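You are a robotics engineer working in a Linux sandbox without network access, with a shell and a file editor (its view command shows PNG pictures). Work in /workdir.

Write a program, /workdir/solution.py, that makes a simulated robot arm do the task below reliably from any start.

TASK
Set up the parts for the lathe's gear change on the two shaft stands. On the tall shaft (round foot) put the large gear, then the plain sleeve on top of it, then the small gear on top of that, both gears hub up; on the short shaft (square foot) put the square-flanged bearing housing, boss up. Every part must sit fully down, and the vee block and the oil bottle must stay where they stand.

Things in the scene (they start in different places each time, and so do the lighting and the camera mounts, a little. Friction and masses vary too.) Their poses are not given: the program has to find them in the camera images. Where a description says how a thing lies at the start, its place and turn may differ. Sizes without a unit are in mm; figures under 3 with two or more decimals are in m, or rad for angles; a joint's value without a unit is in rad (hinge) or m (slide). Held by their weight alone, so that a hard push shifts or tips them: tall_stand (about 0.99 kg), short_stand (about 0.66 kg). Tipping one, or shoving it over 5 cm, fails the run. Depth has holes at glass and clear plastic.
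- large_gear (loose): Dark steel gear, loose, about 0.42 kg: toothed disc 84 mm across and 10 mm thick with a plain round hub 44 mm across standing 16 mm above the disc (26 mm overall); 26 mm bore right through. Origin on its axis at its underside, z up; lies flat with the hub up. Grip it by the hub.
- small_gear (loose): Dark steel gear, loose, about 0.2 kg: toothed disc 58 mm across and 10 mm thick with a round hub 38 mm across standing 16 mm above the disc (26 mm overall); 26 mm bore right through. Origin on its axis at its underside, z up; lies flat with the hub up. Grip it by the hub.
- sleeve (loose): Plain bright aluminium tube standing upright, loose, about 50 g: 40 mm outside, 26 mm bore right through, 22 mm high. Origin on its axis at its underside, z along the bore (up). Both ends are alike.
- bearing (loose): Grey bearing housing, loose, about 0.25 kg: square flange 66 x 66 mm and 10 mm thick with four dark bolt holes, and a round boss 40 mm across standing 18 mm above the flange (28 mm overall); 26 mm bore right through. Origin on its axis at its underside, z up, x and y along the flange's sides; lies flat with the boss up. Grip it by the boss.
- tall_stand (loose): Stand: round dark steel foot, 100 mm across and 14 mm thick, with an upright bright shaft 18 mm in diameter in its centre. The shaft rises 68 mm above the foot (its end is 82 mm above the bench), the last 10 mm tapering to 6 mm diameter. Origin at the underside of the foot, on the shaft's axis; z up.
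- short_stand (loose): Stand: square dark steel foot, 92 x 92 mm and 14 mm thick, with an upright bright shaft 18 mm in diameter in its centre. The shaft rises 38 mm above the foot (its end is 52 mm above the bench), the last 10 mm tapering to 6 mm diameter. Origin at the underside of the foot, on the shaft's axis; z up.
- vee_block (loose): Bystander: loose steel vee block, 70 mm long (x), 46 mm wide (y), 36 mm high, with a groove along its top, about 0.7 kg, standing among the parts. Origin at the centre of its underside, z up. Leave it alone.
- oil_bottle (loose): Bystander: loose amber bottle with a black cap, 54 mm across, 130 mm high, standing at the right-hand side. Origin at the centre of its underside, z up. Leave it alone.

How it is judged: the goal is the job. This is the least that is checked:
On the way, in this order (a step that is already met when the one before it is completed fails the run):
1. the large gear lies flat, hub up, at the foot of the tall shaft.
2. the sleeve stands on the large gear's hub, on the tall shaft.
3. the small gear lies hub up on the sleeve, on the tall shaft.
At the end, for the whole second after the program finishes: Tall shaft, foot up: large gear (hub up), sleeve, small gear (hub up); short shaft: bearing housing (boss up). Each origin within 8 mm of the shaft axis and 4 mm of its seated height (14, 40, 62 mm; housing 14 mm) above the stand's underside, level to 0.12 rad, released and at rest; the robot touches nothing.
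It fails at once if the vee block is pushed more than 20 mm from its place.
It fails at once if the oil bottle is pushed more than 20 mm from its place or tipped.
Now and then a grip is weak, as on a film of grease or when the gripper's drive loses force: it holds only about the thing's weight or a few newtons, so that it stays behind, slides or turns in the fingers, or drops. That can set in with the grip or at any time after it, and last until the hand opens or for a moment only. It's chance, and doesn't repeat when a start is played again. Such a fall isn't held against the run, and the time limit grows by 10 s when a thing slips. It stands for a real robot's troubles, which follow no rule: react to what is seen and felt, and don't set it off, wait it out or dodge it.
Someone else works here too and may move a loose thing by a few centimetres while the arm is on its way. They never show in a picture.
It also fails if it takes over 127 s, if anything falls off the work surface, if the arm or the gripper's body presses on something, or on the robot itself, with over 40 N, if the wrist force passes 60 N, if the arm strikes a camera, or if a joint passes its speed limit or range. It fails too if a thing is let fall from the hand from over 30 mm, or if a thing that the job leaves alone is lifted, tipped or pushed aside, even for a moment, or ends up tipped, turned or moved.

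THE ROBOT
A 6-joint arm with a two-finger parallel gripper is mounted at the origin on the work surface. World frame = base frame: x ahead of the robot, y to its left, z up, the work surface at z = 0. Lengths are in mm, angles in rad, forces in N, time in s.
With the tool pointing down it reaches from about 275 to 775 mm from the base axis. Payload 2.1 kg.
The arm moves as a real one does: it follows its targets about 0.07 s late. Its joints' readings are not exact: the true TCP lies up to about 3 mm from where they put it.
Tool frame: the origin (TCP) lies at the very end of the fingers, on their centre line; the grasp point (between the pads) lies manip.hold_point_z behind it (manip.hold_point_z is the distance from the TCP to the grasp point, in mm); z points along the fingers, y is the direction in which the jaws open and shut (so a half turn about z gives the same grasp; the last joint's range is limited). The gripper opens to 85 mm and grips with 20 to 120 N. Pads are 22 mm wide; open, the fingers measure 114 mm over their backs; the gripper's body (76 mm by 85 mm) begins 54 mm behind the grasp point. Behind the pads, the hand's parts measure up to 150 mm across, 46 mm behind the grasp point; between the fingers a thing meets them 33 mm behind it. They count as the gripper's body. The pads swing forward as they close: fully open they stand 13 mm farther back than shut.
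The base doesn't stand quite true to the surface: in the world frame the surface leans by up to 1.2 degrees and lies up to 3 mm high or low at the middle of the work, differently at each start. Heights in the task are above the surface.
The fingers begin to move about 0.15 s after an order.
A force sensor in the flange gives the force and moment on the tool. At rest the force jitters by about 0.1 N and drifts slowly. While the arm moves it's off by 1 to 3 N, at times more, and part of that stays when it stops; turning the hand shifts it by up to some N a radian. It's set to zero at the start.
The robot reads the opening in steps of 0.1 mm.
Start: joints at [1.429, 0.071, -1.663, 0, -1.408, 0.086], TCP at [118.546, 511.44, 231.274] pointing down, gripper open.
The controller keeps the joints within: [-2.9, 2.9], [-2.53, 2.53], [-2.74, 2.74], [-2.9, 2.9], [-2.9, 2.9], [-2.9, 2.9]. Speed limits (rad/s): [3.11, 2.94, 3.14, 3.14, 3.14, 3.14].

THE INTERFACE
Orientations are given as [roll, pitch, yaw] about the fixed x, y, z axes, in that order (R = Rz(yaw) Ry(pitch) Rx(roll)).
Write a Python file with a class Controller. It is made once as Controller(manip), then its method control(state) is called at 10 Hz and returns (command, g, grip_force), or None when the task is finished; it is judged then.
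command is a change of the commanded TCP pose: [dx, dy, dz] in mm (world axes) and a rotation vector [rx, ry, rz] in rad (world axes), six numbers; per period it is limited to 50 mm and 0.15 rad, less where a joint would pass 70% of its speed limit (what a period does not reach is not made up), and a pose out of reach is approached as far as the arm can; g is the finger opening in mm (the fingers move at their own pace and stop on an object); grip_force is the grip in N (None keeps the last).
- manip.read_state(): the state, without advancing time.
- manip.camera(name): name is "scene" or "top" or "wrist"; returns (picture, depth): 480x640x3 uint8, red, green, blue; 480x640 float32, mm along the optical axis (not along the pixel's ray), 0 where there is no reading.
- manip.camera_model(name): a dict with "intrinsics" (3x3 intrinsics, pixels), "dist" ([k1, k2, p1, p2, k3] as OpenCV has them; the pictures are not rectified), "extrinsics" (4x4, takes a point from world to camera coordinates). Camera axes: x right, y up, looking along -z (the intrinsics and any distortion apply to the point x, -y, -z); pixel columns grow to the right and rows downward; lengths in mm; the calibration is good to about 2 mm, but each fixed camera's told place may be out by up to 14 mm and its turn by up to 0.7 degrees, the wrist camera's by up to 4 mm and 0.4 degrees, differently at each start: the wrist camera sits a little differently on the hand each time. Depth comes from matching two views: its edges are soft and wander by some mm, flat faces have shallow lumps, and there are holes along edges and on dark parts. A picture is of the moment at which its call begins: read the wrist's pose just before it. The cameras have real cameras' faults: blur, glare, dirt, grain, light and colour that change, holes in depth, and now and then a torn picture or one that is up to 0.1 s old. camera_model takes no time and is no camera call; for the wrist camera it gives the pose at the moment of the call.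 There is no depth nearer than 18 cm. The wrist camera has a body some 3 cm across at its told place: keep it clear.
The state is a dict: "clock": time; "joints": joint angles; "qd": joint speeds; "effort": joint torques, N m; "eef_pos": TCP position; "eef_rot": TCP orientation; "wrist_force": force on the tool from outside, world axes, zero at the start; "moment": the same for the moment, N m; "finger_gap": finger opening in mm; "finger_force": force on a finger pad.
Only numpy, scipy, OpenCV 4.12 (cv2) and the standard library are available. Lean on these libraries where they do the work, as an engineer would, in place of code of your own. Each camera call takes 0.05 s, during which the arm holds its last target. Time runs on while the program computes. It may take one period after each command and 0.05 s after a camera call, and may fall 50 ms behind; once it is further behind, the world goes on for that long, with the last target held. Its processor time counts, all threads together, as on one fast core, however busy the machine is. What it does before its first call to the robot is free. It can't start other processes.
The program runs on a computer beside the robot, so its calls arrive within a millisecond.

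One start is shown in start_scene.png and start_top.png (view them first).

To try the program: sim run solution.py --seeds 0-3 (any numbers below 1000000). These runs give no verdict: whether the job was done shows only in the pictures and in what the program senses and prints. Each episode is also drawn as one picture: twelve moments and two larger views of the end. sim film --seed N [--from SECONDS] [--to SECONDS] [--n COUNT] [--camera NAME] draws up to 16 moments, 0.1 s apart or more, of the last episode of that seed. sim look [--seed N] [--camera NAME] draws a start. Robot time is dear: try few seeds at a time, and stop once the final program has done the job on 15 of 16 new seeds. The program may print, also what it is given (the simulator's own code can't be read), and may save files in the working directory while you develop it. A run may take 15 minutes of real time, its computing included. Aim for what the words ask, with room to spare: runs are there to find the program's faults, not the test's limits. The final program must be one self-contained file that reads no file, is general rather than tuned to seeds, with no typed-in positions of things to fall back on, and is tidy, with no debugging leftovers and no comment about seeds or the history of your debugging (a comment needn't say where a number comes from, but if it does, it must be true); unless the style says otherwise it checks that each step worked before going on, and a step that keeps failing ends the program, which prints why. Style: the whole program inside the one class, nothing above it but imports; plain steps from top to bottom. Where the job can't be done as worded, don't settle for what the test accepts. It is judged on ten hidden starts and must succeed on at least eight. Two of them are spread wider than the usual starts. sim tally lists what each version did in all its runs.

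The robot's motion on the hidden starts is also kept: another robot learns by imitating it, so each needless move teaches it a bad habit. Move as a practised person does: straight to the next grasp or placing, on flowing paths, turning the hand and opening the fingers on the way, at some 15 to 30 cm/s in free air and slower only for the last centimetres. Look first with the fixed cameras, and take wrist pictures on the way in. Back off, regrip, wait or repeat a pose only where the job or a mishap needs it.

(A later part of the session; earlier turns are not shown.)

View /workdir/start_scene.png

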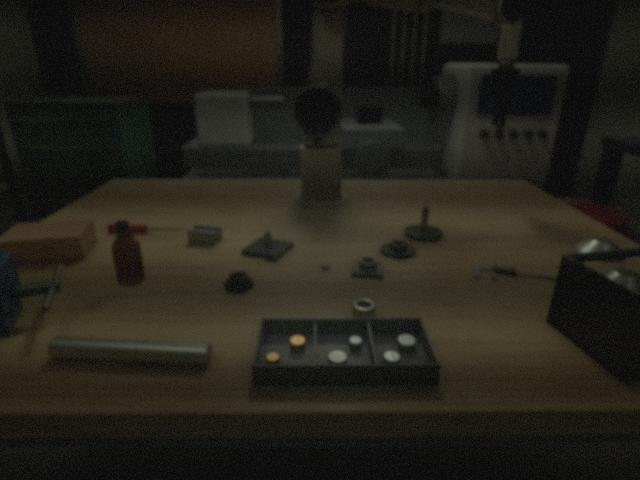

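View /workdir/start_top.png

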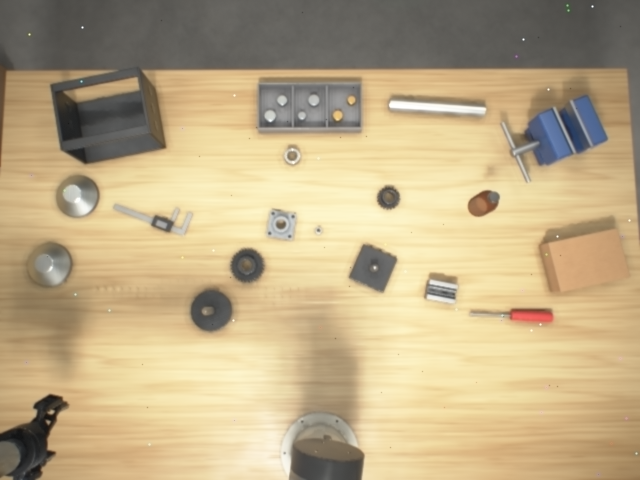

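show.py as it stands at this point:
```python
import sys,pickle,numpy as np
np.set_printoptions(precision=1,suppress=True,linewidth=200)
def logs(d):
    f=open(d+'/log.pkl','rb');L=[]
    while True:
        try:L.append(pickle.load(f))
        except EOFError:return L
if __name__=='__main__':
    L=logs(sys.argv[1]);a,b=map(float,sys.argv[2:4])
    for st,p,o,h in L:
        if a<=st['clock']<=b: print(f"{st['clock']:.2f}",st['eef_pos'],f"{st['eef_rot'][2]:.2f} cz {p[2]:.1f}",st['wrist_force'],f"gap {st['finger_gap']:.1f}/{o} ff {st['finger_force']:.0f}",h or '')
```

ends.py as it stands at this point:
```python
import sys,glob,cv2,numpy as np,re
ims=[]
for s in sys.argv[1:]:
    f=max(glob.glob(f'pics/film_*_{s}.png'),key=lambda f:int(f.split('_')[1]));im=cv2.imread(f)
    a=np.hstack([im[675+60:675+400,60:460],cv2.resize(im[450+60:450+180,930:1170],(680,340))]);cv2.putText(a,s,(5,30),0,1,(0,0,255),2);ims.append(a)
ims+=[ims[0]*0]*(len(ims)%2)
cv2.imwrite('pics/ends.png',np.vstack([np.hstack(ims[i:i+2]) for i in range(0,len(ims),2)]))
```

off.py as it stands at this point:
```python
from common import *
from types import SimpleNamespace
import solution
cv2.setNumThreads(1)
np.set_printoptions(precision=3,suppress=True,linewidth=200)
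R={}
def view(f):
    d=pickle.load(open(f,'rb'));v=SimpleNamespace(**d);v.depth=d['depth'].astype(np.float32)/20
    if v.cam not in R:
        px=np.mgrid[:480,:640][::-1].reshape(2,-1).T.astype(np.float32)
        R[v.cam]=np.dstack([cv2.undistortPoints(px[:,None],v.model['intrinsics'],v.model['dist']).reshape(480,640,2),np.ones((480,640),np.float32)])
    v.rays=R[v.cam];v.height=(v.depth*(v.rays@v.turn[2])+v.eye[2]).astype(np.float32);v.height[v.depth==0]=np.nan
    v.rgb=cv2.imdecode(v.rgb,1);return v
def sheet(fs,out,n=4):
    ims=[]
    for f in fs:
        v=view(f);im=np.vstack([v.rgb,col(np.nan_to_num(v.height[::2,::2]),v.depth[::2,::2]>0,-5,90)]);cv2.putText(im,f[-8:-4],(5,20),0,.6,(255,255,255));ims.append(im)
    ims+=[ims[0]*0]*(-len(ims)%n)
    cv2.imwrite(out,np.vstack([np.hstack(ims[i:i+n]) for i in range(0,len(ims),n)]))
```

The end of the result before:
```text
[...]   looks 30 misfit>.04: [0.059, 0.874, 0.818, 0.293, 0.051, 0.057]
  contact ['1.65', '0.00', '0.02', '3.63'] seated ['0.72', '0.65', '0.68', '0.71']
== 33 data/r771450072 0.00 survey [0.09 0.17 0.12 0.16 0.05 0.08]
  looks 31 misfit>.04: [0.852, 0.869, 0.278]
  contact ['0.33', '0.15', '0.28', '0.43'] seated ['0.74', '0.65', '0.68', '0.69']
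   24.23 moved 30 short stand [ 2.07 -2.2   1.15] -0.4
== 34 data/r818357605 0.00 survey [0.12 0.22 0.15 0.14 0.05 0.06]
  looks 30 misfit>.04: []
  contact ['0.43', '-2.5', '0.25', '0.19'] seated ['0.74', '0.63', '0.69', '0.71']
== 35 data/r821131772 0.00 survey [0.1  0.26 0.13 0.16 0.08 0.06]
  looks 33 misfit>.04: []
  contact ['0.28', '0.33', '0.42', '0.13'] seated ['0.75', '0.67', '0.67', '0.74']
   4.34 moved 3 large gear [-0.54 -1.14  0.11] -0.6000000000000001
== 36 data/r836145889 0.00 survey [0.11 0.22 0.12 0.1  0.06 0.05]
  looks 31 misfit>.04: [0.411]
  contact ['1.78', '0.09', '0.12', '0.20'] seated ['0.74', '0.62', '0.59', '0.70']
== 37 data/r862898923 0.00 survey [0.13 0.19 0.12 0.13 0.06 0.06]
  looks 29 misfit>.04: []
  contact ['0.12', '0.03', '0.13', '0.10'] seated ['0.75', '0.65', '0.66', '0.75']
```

```bash
cd /workdir; cat data/r771402313/ev.txt; tail -9 data/r771450072/ev.txt; head -9 data/r821131772/ev.txt; python3 show.py data/r818357605 11 16; python3 show.py data/r771402313 22.5 28; python3 ends.py 30 31 32 33 34 35 36 37; python3 -c "
from off import *
import re
ks=[int(l.split()[2]) for l in open('data/r771402313/ev.txt') if ' sight ' in l and float(re.search(r'mis (\S+)',l)[1])>.04]
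sheet([f'data/r771402313/v{i:03}.pkl' for i in ks]+['data/r821131772/v003.pkl','data/r771450072/v030.pkl'],'pics/s.png')"
```

View /workdir/pics/s.png

View /workdir/pics/ends.png

```text
0.00 calib 0 [-0.49  0.28 -1.57] -0.7685883
0.00 survey [0.09 0.27 0.14 0.13 0.07 0.1 ]
3.20 sight 2 large gear tcp [615.57 196.28 135.23] -> [687.02 134.04   1.67] yaw 0.00 mis 0.017 share 0.94
3.45 sight 3 large gear tcp [658.68 168.12 104.46] -> [687.41 133.49   1.95] yaw 0.00 mis 0.016 share 0.88
3.60 sight 4 large gear tcp [674.64 149.57  82.87] -> [687.63 133.53   2.04] yaw 0.00 mis 0.018 share 0.89
5.35 sight 5 tall stand tcp [644.21 126.96  93.13] -> [528.43  92.95   0.39] yaw 0.00 mis 0.059 share 0.19
5.60 sight 6 tall stand tcp [597.61 118.   110.8 ] -> [552.06 140.23   1.07] yaw 0.00 mis 0.874 share 0.41
5.75 sight 7 tall stand tcp [576.22 110.24 114.89] -> [568.92  91.45   1.19] yaw 0.00 mis 0.818 share 0.15
5.90 sight 8 tall stand tcp [554.54 100.73 112.93] -> [533.42  95.94   1.04] yaw 0.00 mis 0.293 share 0.15
6.05 sight 9 tall stand tcp [538.37  95.09 112.68] -> [527.44  93.08   1.08] yaw 0.00 mis 0.051 share 0.25
6.20 sight 10 tall stand tcp [529.82  93.02 111.49] -> [527.11  92.49   1.08] yaw 0.00 mis 0.022 share 0.32
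7.65 contact 10 1.651500344373403 [-1.83  0.36 10.  ]
8.45 seated 11 2672 0.7241766467065869 [-3.96 -0.71 -0.04]
8.80 sight 12 sleeve tcp [508.68 107.83 102.5 ] -> [432.45 175.07   0.69] yaw 0.00 mis 0.016 share 0.96
9.05 sight 13 sleeve tcp [472.54 140.35  98.84] -> [432.5  175.3    0.63] yaw 0.00 mis 0.014 share 0.97
9.30 sight 14 sleeve tcp [441.12 168.55  78.47] -> [432.39 175.68   0.52] yaw 0.00 mis 0.021 share 0.97
11.15 sight 15 tall stand tcp [450.64 161.58  86.98] -> [526.88  93.1    0.93] yaw 0.00 mis 0.006 share 0.83
11.40 sight 16 tall stand tcp [486.82 129.29 104.36] -> [527.16  93.26   1.  ] yaw 0.00 mis 0.006 share 0.87
11.55 sight 17 tall stand tcp [504.24 111.61 103.54] -> [527.01  92.41   1.03] yaw 0.00 mis 0.005 share 0.78
11.70 sight 18 tall stand tcp [517.86  99.79 102.85] -> [527.11  92.17   1.04] yaw 0.00 mis 0.007 share 0.73
13.05 contact 18 0.0002404087014582501 [-2.93  0.5  19.15]
13.75 seated 19 2652 0.6542232277526395 [-7.14 -0.93 -0.05]
14.90 sight 20 small gear tcp [ 433.3  -106.87  115.49] -> [ 389.49 -201.07    0.08] yaw 0.00 mis 0.016 share 0.87
15.15 sight 21 small gear tcp [ 412.83 -151.23  110.49] -> [ 389.22 -201.95    0.25] yaw 0.00 mis 0.016 share 0.87
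15.40 sight 22 small gear tcp [ 394.83 -191.73   85.64] -> [ 389.1  -202.54    0.36] yaw 0.00 mis 0.023 share 0.93
17.95 sight 23 tall stand tcp [483.21  -1.19 114.49] -> [527.59  90.13   1.67] yaw 0.00 mis 0.004 share 0.94
18.20 sight 24 tall stand tcp [504.44  42.12 114.85] -> [527.4   90.37   1.4 ] yaw 0.00 mis 0.003 share 0.74
18.35 sight 25 tall stand tcp [513.83  64.15 112.91] -> [527.57  90.31   1.24] yaw 0.00 mis 0.006 share 0.64
18.50 sight 26 tall stand tcp [521.82  80.1  111.98] -> [527.27  90.81   1.15] yaw 0.00 mis 0.005 share 0.57
19.65 contact 26 0.025728404177229436 [-2.83  0.18 15.12]
20.35 seated 27 2180 0.6885321100917431 [-5.05 -1.03 -0.27]
21.30 sight 28 bearing tcp [600.45 -68.78 127.74] -> [ 632.92 -139.95    1.49] yaw -0.09 mis 0.014 share 0.98
21.55 sight 29 bearing tcp [ 621.07 -112.29   99.27] -> [ 632.88 -140.4     1.49] yaw -0.09 mis 0.012 share 0.98
21.70 sight 30 bearing tcp [ 627.12 -130.91   80.03] -> [ 632.68 -140.72    1.47] yaw -0.09 mis 0.009 share 0.98
24.85 sight 31 short stand tcp [449.15 236.57 119.16] -> [413.86 308.53   0.42] yaw 1.31 mis 0.009 share 0.18
25.00 sight 32 short stand tcp [438.53 259.63 114.58] -> [416.35 309.03   0.35] yaw 1.31 mis 0.057 share 0.15
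25.21 sight 33 short stand tcp [428.82 279.82 102.55] -> [413.7  308.72   0.23] yaw 1.31 mis 0.006 share 0.16
25.36 sight 34 short stand tcp [419.12 297.39  88.46] -> [413.81 308.75   0.14] yaw 1.31 mis 0.009 share 0.24
26.41 contact 34 3.634758029921798 [-0.6   0.06  5.71]
27.11 seated 35 2817 0.7110401135960241 [-4.47 -0.79 -0.11]
24.23 sight 30 short stand tcp [ 574.54 -216.21  102.94] -> [ 563.05 -318.63   -2.86] yaw 0.29 mis 0.009 share 0.98
24.23 moved 30 short stand [ 2.07 -2.2   1.15] -0.4
24.38 sight 31 short stand tcp [ 571.16 -238.75  101.95] -> [ 562.98 -318.71   -2.82] yaw 0.29 mis 0.008 share 0.95
24.62 sight 32 short stand tcp [ 569.48 -263.27  102.65] -> [ 562.74 -319.25   -2.79] yaw 0.29 mis 0.007 share 0.83
24.88 sight 33 short stand tcp [ 567.47 -288.68  103.57] -> [ 562.32 -319.26   -2.74] yaw 0.29 mis 0.006 share 0.62
25.12 sight 34 short stand tcp [ 565.13 -311.77  102.74] -> [ 562.15 -319.7    -2.72] yaw 0.29 mis 0.004 share 0.43
25.27 sight 35 short stand tcp [ 564.34 -317.46   99.19] -> [ 561.21 -319.82   -2.72] yaw 0.32 mis 0.007 share 0.36
26.52 contact 35 0.4354826141402235 [-2.4   3.39 15.37]
27.23 seated 36 2886 0.6981981981981982 [-5.2  -0.67  0.03]
0.00 calib 0 [-3.62  1.62  2.58] -0.7993593
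0.00 survey [0.1  0.26 0.13 0.16 0.08 0.06]
4.09 sight 2 large gear tcp [ 508.41 -157.57  149.23] -> [ 566.06 -268.17   -4.31] yaw 0.00 mis 0.015 share 0.97
4.34 sight 3 large gear tcp [ 535.65 -203.34  117.98] -> [ 565.52 -269.3    -4.2 ] yaw 0.00 mis 0.014 share 0.98
4.34 moved 3 large gear [-0.54 -1.14  0.11] -0.6000000000000001
4.49 sight 4 large gear tcp [ 544.56 -228.37   97.52] -> [ 565.26 -269.41   -4.16] yaw 0.00 mis 0.014 share 0.97
4.74 sight 5 large gear tcp [ 556.13 -247.76   97.11] -> [ 565.08 -269.79   -4.12] yaw 0.00 mis 0.015 share 0.98
4.99 sight 6 large gear tcp [ 560.25 -255.91  103.  ] -> [ 565.15 -270.07   -4.13] yaw 0.00 mis 0.016 share 0.98
5.24 sight 7 large gear tcp [ 563.72 -264.63  102.12] -> [ 565.25 -270.57   -4.12] yaw 0.00 mis 0.016 share 0.99
11.08 [ 379.4 -378.6    9. ] 0.04 cz 1.6 [ 0.6  1.1 -0. ] gap 62.1/28 ff 0 
11.18 [ 379.1 -378.5    3.5] 0.04 cz 0.6 [ 0.2  1.1 -0.1] gap 62.1/28 ff 0 
11.28 [ 379.  -378.5    0.9] 0.04 cz 0.6 [-0.2  1.7 -0.6] gap 56.2/28 ff 0 
11.38 [ 379.2 -378.7    0.7] 0.04 cz 0.6 [ 0.1  1.2 -0.1] gap 41.3/28 ff 0 
11.48 [ 379.3 -378.8    0.9] 0.04 cz 2.9 [0.7 2.3 4.6] gap 38.6/28 ff 24 sleeve
11.58 [ 379.2 -378.8    1.2] 0.04 cz 11.2 [ 0.3  0.9 -1.5] gap 38.2/28 ff 28 sleeve
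11.68 [ 378.2 -378.     4.8] 0.04 cz 25.5 [-0.6  0.8 -1.8] gap 38.2/28 ff 30 sleeve
11.78 [ 378.  -377.8   15.4] 0.04 cz 42.1 [ 0.2  1.4 -2.3] gap 38.5/28 ff 19 sleeve
11.88 [ 379.6 -378.3   32.2] 0.04 cz 58.7 [ 1.   0.1 -1.8] gap 38.5/28 ff 18 sleeve
11.98 [ 385.3 -375.7   50.1] 0.04 cz 75.3 [-1.9 -0.8 -1. ] gap 38.5/28 ff 18 sleeve
12.08 [ 398.6 -367.6   67.1] 0.04 cz 89.6 [-0.9 -0.3 -1.2] gap 38.5/28 ff 18 sleeve
12.18 [ 418.4 -355.2   83.1] 0.04 cz 97.9 [ 0.7  1.  -0.9] gap 38.5/28 ff 18 sleeve
12.28 [ 440.5 -341.6   96.2] 0.04 cz 100.2 [ 0.4  0.9 -0.7] gap 38.5/28 ff 18 sleeve
12.38 [ 461.9 -327.9  102.7] 0.04 cz 100.2 [ 1.  -0.9  0.5] gap 38.5/28 ff 18 sleeve
12.48 [ 482.7 -314.2  103.6] 0.04 cz 100.2 [0.7 0.4 0.5] gap 38.5/28 ff 18 sleeve
12.58 [ 503.4 -300.5  102.9] 0.04 cz 100.2 [-0.3  1.4 -0.2] gap 38.5/28 ff 18 sleeve
12.73 [ 524.  -286.1  101.5] 0.04 cz 99.7 [-3.1  0.1 -0.5] gap 38.5/28 ff 18 sleeve
12.83 [ 544.4 -274.5  102.7] 0.04 cz 98.5 [0.2 0.2 0.2] gap 38.5/28 ff 18 sleeve
12.98 [ 564.5 -259.9  100. ] 0.04 cz 97.2 [-1.4  0.7 -1.5] gap 38.5/28 ff 18 sleeve
13.13 [ 580.  -250.6   98.6] 0.04 cz 95.4 [-1.2  0.7 -1. ] gap 38.5/28 ff 18 sleeve
13.28 [ 587.9 -245.8   96.7] 0.04 cz 90.5 [ 0.2  0.9 -0.6] gap 38.5/28 ff 18 sleeve
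13.38 [ 589.5 -245.1   94.3] 0.04 cz 82.1 [ 0.   0.8 -0.2] gap 38.5/28 ff 18 sleeve
13.48 [ 590.4 -245.3   88.9] 0.04 cz 72.3 [ 0.1  1.5 -0. ] gap 38.5/28 ff 18 sleeve
13.58 [ 590.  -245.1   79.3] 0.04 cz 63.5 [0.3 0.9 0.1] gap 38.5/28 ff 18 sleeve
13.68 [ 589.4 -244.9   68.9] 0.04 cz 57.0 [ 0.4  1.5 -0.9] gap 38.5/28 ff 18 sleeve
13.78 [ 589.2 -244.7   60.4] 0.04 cz 52.9 [ 0.8  1.  -1.3] gap 38.5/28 ff 18 sleeve
13.88 [ 589.3 -244.6   55. ] 0.04 cz 49.7 [ 0.3  1.6 -0.7] gap 38.5/28 ff 18 sleeve
13.98 [ 589.6 -244.6   51.7] 0.04 cz 46.5 [ 0.2  1.7 -1.3] gap 38.5/28 ff 18 sleeve
14.08 [ 589.8 -244.6   48.9] 0.04 cz 43.6 [ 0.1  1.4 -0.7] gap 38.5/28 ff 18 sleeve
14.18 [ 589.8 -244.6   45.8] 0.04 cz 41.4 [ 0.1  0.7 -0.5] gap 38.5/28 ff 18 sleeve
14.28 [ 589.6 -244.6   43. ] 0.04 cz 39.8 [ 0.2  0.8 -1. ] gap 38.5/28 ff 18 sleeve
14.38 [ 589.6 -244.5   40.9] 0.04 cz 38.6 [ 0.3  1.1 -0.6] gap 38.5/28 ff 18 sleeve
14.48 [ 589.7 -244.6   39.7] 0.04 cz 37.5 [0.1 1.2 2.2] gap 38.5/28 ff 18 sleeve
14.58 [ 589.9 -244.6   38.8] 0.04 cz 36.9 [0.3 1.6 1.9] gap 38.5/28 ff 18 sleeve
14.68 [ 589.8 -244.6   37.8] 0.04 cz 36.7 [0.2 0.7 1.8] gap 38.5/28 ff 18 sleeve
14.78 [ 589.7 -244.6   37.2] 0.04 cz 36.7 [0.7 0.8 1.6] gap 38.6/62 ff 18 
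14.88 [ 589.7 -244.6   37.1] 0.04 cz 36.7 [0.5 0.5 2.1] gap 38.6/62 ff 18 
14.98 [ 589.6 -244.5   36.9] 0.04 cz 38.7 [0.6 1.  0.5] gap 44.5/62 ff 0 
15.08 [ 589.4 -244.5   36.9] 0.04 cz 45.9 [ 0.6  1.  -0. ] gap 59.1/62 ff 0 
15.18 [ 588.1 -244.    39.3] 0.04 cz 58.3 [ 0.3  0.9 -0.6] gap 62.1/62 ff 0 
15.28 [ 588.3 -244.1   48.9] 0.04 cz 72.7 [-0.2  1.7 -0.6] gap 62.1/62 ff 0 
15.38 [ 589.3 -244.4   63.9] 0.04 cz 87.1 [ 0.5  1.3 -0.5] gap 62.1/62 ff 0 
15.48 [ 589.9 -244.6   79.5] 0.04 cz 99.5 [ 1.3  0.7 -0. ] gap 62.1/62 ff 0 
15.58 [ 590.1 -244.6   93.5] 0.04 cz 106.7 [ 0.7  0.2 -0.2] gap 62.1/60 ff 0 
15.73 [ 590.  -243.6  103.7] 0.04 cz 108.7 [ 0.5  1.6 -0.6] gap 62.1/60 ff 0 
15.83 [ 589.5 -237.5  107.6] 0.04 cz 108.7 [ 1.5  0.3 -0.2] gap 60.1/60 ff 0 
15.93 [ 587.8 -221.7  108.6] 0.04 cz 108.7 [ 0.4  0.7 -0.4] gap 60.1/60 ff 0 
22.55 [ 632.3 -140.6   14.1] -0.26 cz 14.0 [-1.8  3.3 -0.5] gap 56.2/28 ff 0 
22.65 [ 632.5 -140.7   13.9] -0.26 cz 14.0 [-2.   3.2  0.2] gap 41.3/28 ff 0 
22.75 [ 632.7 -140.7   14.1] -0.26 cz 16.4 [-2.6  3.7  5.7] gap 38.9/28 ff 24 bearing
22.85 [ 632.6 -140.7   14.3] -0.26 cz 25.0 [-1.6  3.4 -2.6] gap 38.8/28 ff 24 bearing
22.95 [ 631.1 -140.5   17.4] -0.26 cz 39.9 [-2.1  3.1 -3.6] gap 38.8/28 ff 25 bearing
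23.05 [ 630.3 -139.9   28.4] -0.26 cz 57.2 [-3.   2.7 -4.9] gap 38.8/28 ff 25 bearing
23.15 [ 629.2 -134.9   46.2] -0.26 cz 74.6 [-1.4  2.7 -2.8] gap 38.8/28 ff 25 bearing
23.25 [ 622.7 -120.8   64.4] -0.26 cz 91.9 [-1.4  1.7 -3. ] gap 38.8/28 ff 25 bearing
23.35 [612.6 -99.8  82.2] -0.25 cz 106.8 [-1.4  3.  -2.2] gap 38.8/28 ff 25 bearing
23.45 [602.  -76.6  99.6] -0.24 cz 115.4 [-1.1  2.  -0.9] gap 38.8/28 ff 25 bearing
23.55 [591.7 -53.9 113. ] -0.24 cz 117.8 [-1.9  2.9 -2.7] gap 38.8/28 ff 25 bearing
23.65 [580.9 -31.5 119.5] -0.23 cz 117.8 [-2.4  2.6 -3.7] gap 38.8/28 ff 25 bearing
23.75 [569.2  -9.2 120.4] -0.23 cz 117.8 [-2.6  2.6 -3.6] gap 38.8/28 ff 25 bearing
23.85 [558.   13.1 119.7] -0.22 cz 117.8 [-2.5  3.5 -3. ] gap 38.8/28 ff 25 bearing
23.95 [547.   35.4 119.5] -0.22 cz 117.8 [-1.9  2.3 -2.8] gap 38.8/28 ff 25 bearing
24.05 [536.1  57.8 119.6] -0.21 cz 117.8 [-1.6  2.8 -3.4] gap 38.8/28 ff 25 bearing
24.15 [525.2  80.1 119.6] -0.21 cz 117.8 [-1.5  1.3 -2.6] gap 38.8/28 ff 25 bearing
24.25 [514.3 102.4 119.6] -0.20 cz 117.8 [-1.6  3.2 -3.9] gap 38.8/28 ff 25 bearing
24.35 [503.4 124.8 119.6] -0.20 cz 117.8 [-1.7  4.1 -4. ] gap 38.8/28 ff 25 bearing
24.45 [492.5 147.1 119.6] -0.19 cz 117.8 [-1.3  5.  -2.8] gap 38.8/28 ff 25 bearing
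24.55 [481.6 169.4 119.6] -0.19 cz 117.8 [-1.8  0.9 -3.2] gap 38.8/28 ff 25 bearing
24.65 [470.7 191.7 119.6] -0.18 cz 117.8 [-1.9  4.2 -0.9] gap 38.8/28 ff 25 bearing
24.75 [459.8 214.1 119.6] -0.18 cz 115.3 [-1.6  3.5 -2.5] gap 38.8/28 ff 25 bearing
24.85 [449.1 236.6 119.2] -0.17 cz 105.8 [-1.3  2.5 -1.8] gap 38.8/28 ff 25 bearing
25.00 [438.5 259.6 114.6] -0.17 cz 92.1 [-0.1  0.6 -2.6] gap 38.8/28 ff 25 bearing
25.21 [428.8 279.8 102.6] -0.17 cz 82.5 [-0.8  0.9 -0.8] gap 38.8/28 ff 25 bearing
25.36 [419.1 297.4  88.5] -0.16 cz 78.2 [-0.7  2.6 -1.3] gap 38.8/28 ff 25 bearing
25.51 [414.1 306.2  79.6] -0.16 cz 72.2 [-2.3  3.3 -3.3] gap 38.8/28 ff 25 bearing
25.61 [414.4 309.   76.5] -0.16 cz 62.1 [-2.4  3.7 -2.3] gap 38.8/28 ff 25 bearing
25.71 [414.6 309.2  69.7] -0.16 cz 51.6 [-1.3  3.2 -2.2] gap 38.8/28 ff 25 bearing
25.81 [413.9 308.5  58.6] -0.16 cz 44.2 [-2.1  2.5 -2.8] gap 38.8/28 ff 25 bearing
25.91 [413.3 308.   48. ] -0.16 cz 39.8 [-1.9  2.7 -2.9] gap 38.8/28 ff 25 bearing
26.01 [413.2 308.   41.5] -0.16 cz 36.6 [-2.8  2.7 -3.1] gap 38.8/28 ff 25 bearing
26.11 [413.5 308.5  38.2] -0.16 cz 33.4 [-1.9  2.6 -2.6] gap 38.8/28 ff 25 bearing
26.21 [413.8 308.8  35.7] -0.16 cz 30.5 [-2.2  3.  -0.4] gap 38.8/28 ff 24 bearing
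26.31 [414.  308.9  32.9] -0.16 cz 28.3 [-2.   2.1  2.7] gap 37.9/28 ff 26 bearing
26.41 [414.1 309.   30.3] -0.16 cz 30.3 [-2.7  2.7  3.3] gap 37.9/62 ff 31 
26.51 [413.9 308.9  28.9] -0.16 cz 30.3 [-1.4  3.9  2.1] gap 37.9/62 ff 33 
26.61 [413.4 308.4  29.1] -0.16 cz 32.5 [-2.1  3.   0.5] gap 43.9/62 ff 0 
26.71 [413.5 308.5  30.1] -0.16 cz 40.5 [-2.   2.8  0. ] gap 58.5/62 ff 0 
26.81 [413.3 308.3  34.4] -0.16 cz 54.2 [-2.5  2.9 -1. ] gap 62.1/62 ff 0 
26.91 [413.5 308.4  44.9] -0.16 cz 70.2 [-2.7  2.2 -1.7] gap 62.1/62 ff 0 
27.01 [414.1 308.9  60.7] -0.16 cz 83.9 [-1.8  3.6 -0.1] gap 62.1/62 ff 0 
27.11 [414.7 309.4  77. ] -0.16 cz 91.9 [-1.5  3.5  1. ] gap 62.1/62 ff 0 
27.26 [414.6 309.5  88.8] -0.16 cz 94.1 [-2.4  2.5 -0.8] gap 62.1/62 ff 0 
27.36 [414.1 309.   92.8] -0.16 cz 94.1 [-1.9  3.1  0.2] gap 62.1/62 ff 0
```

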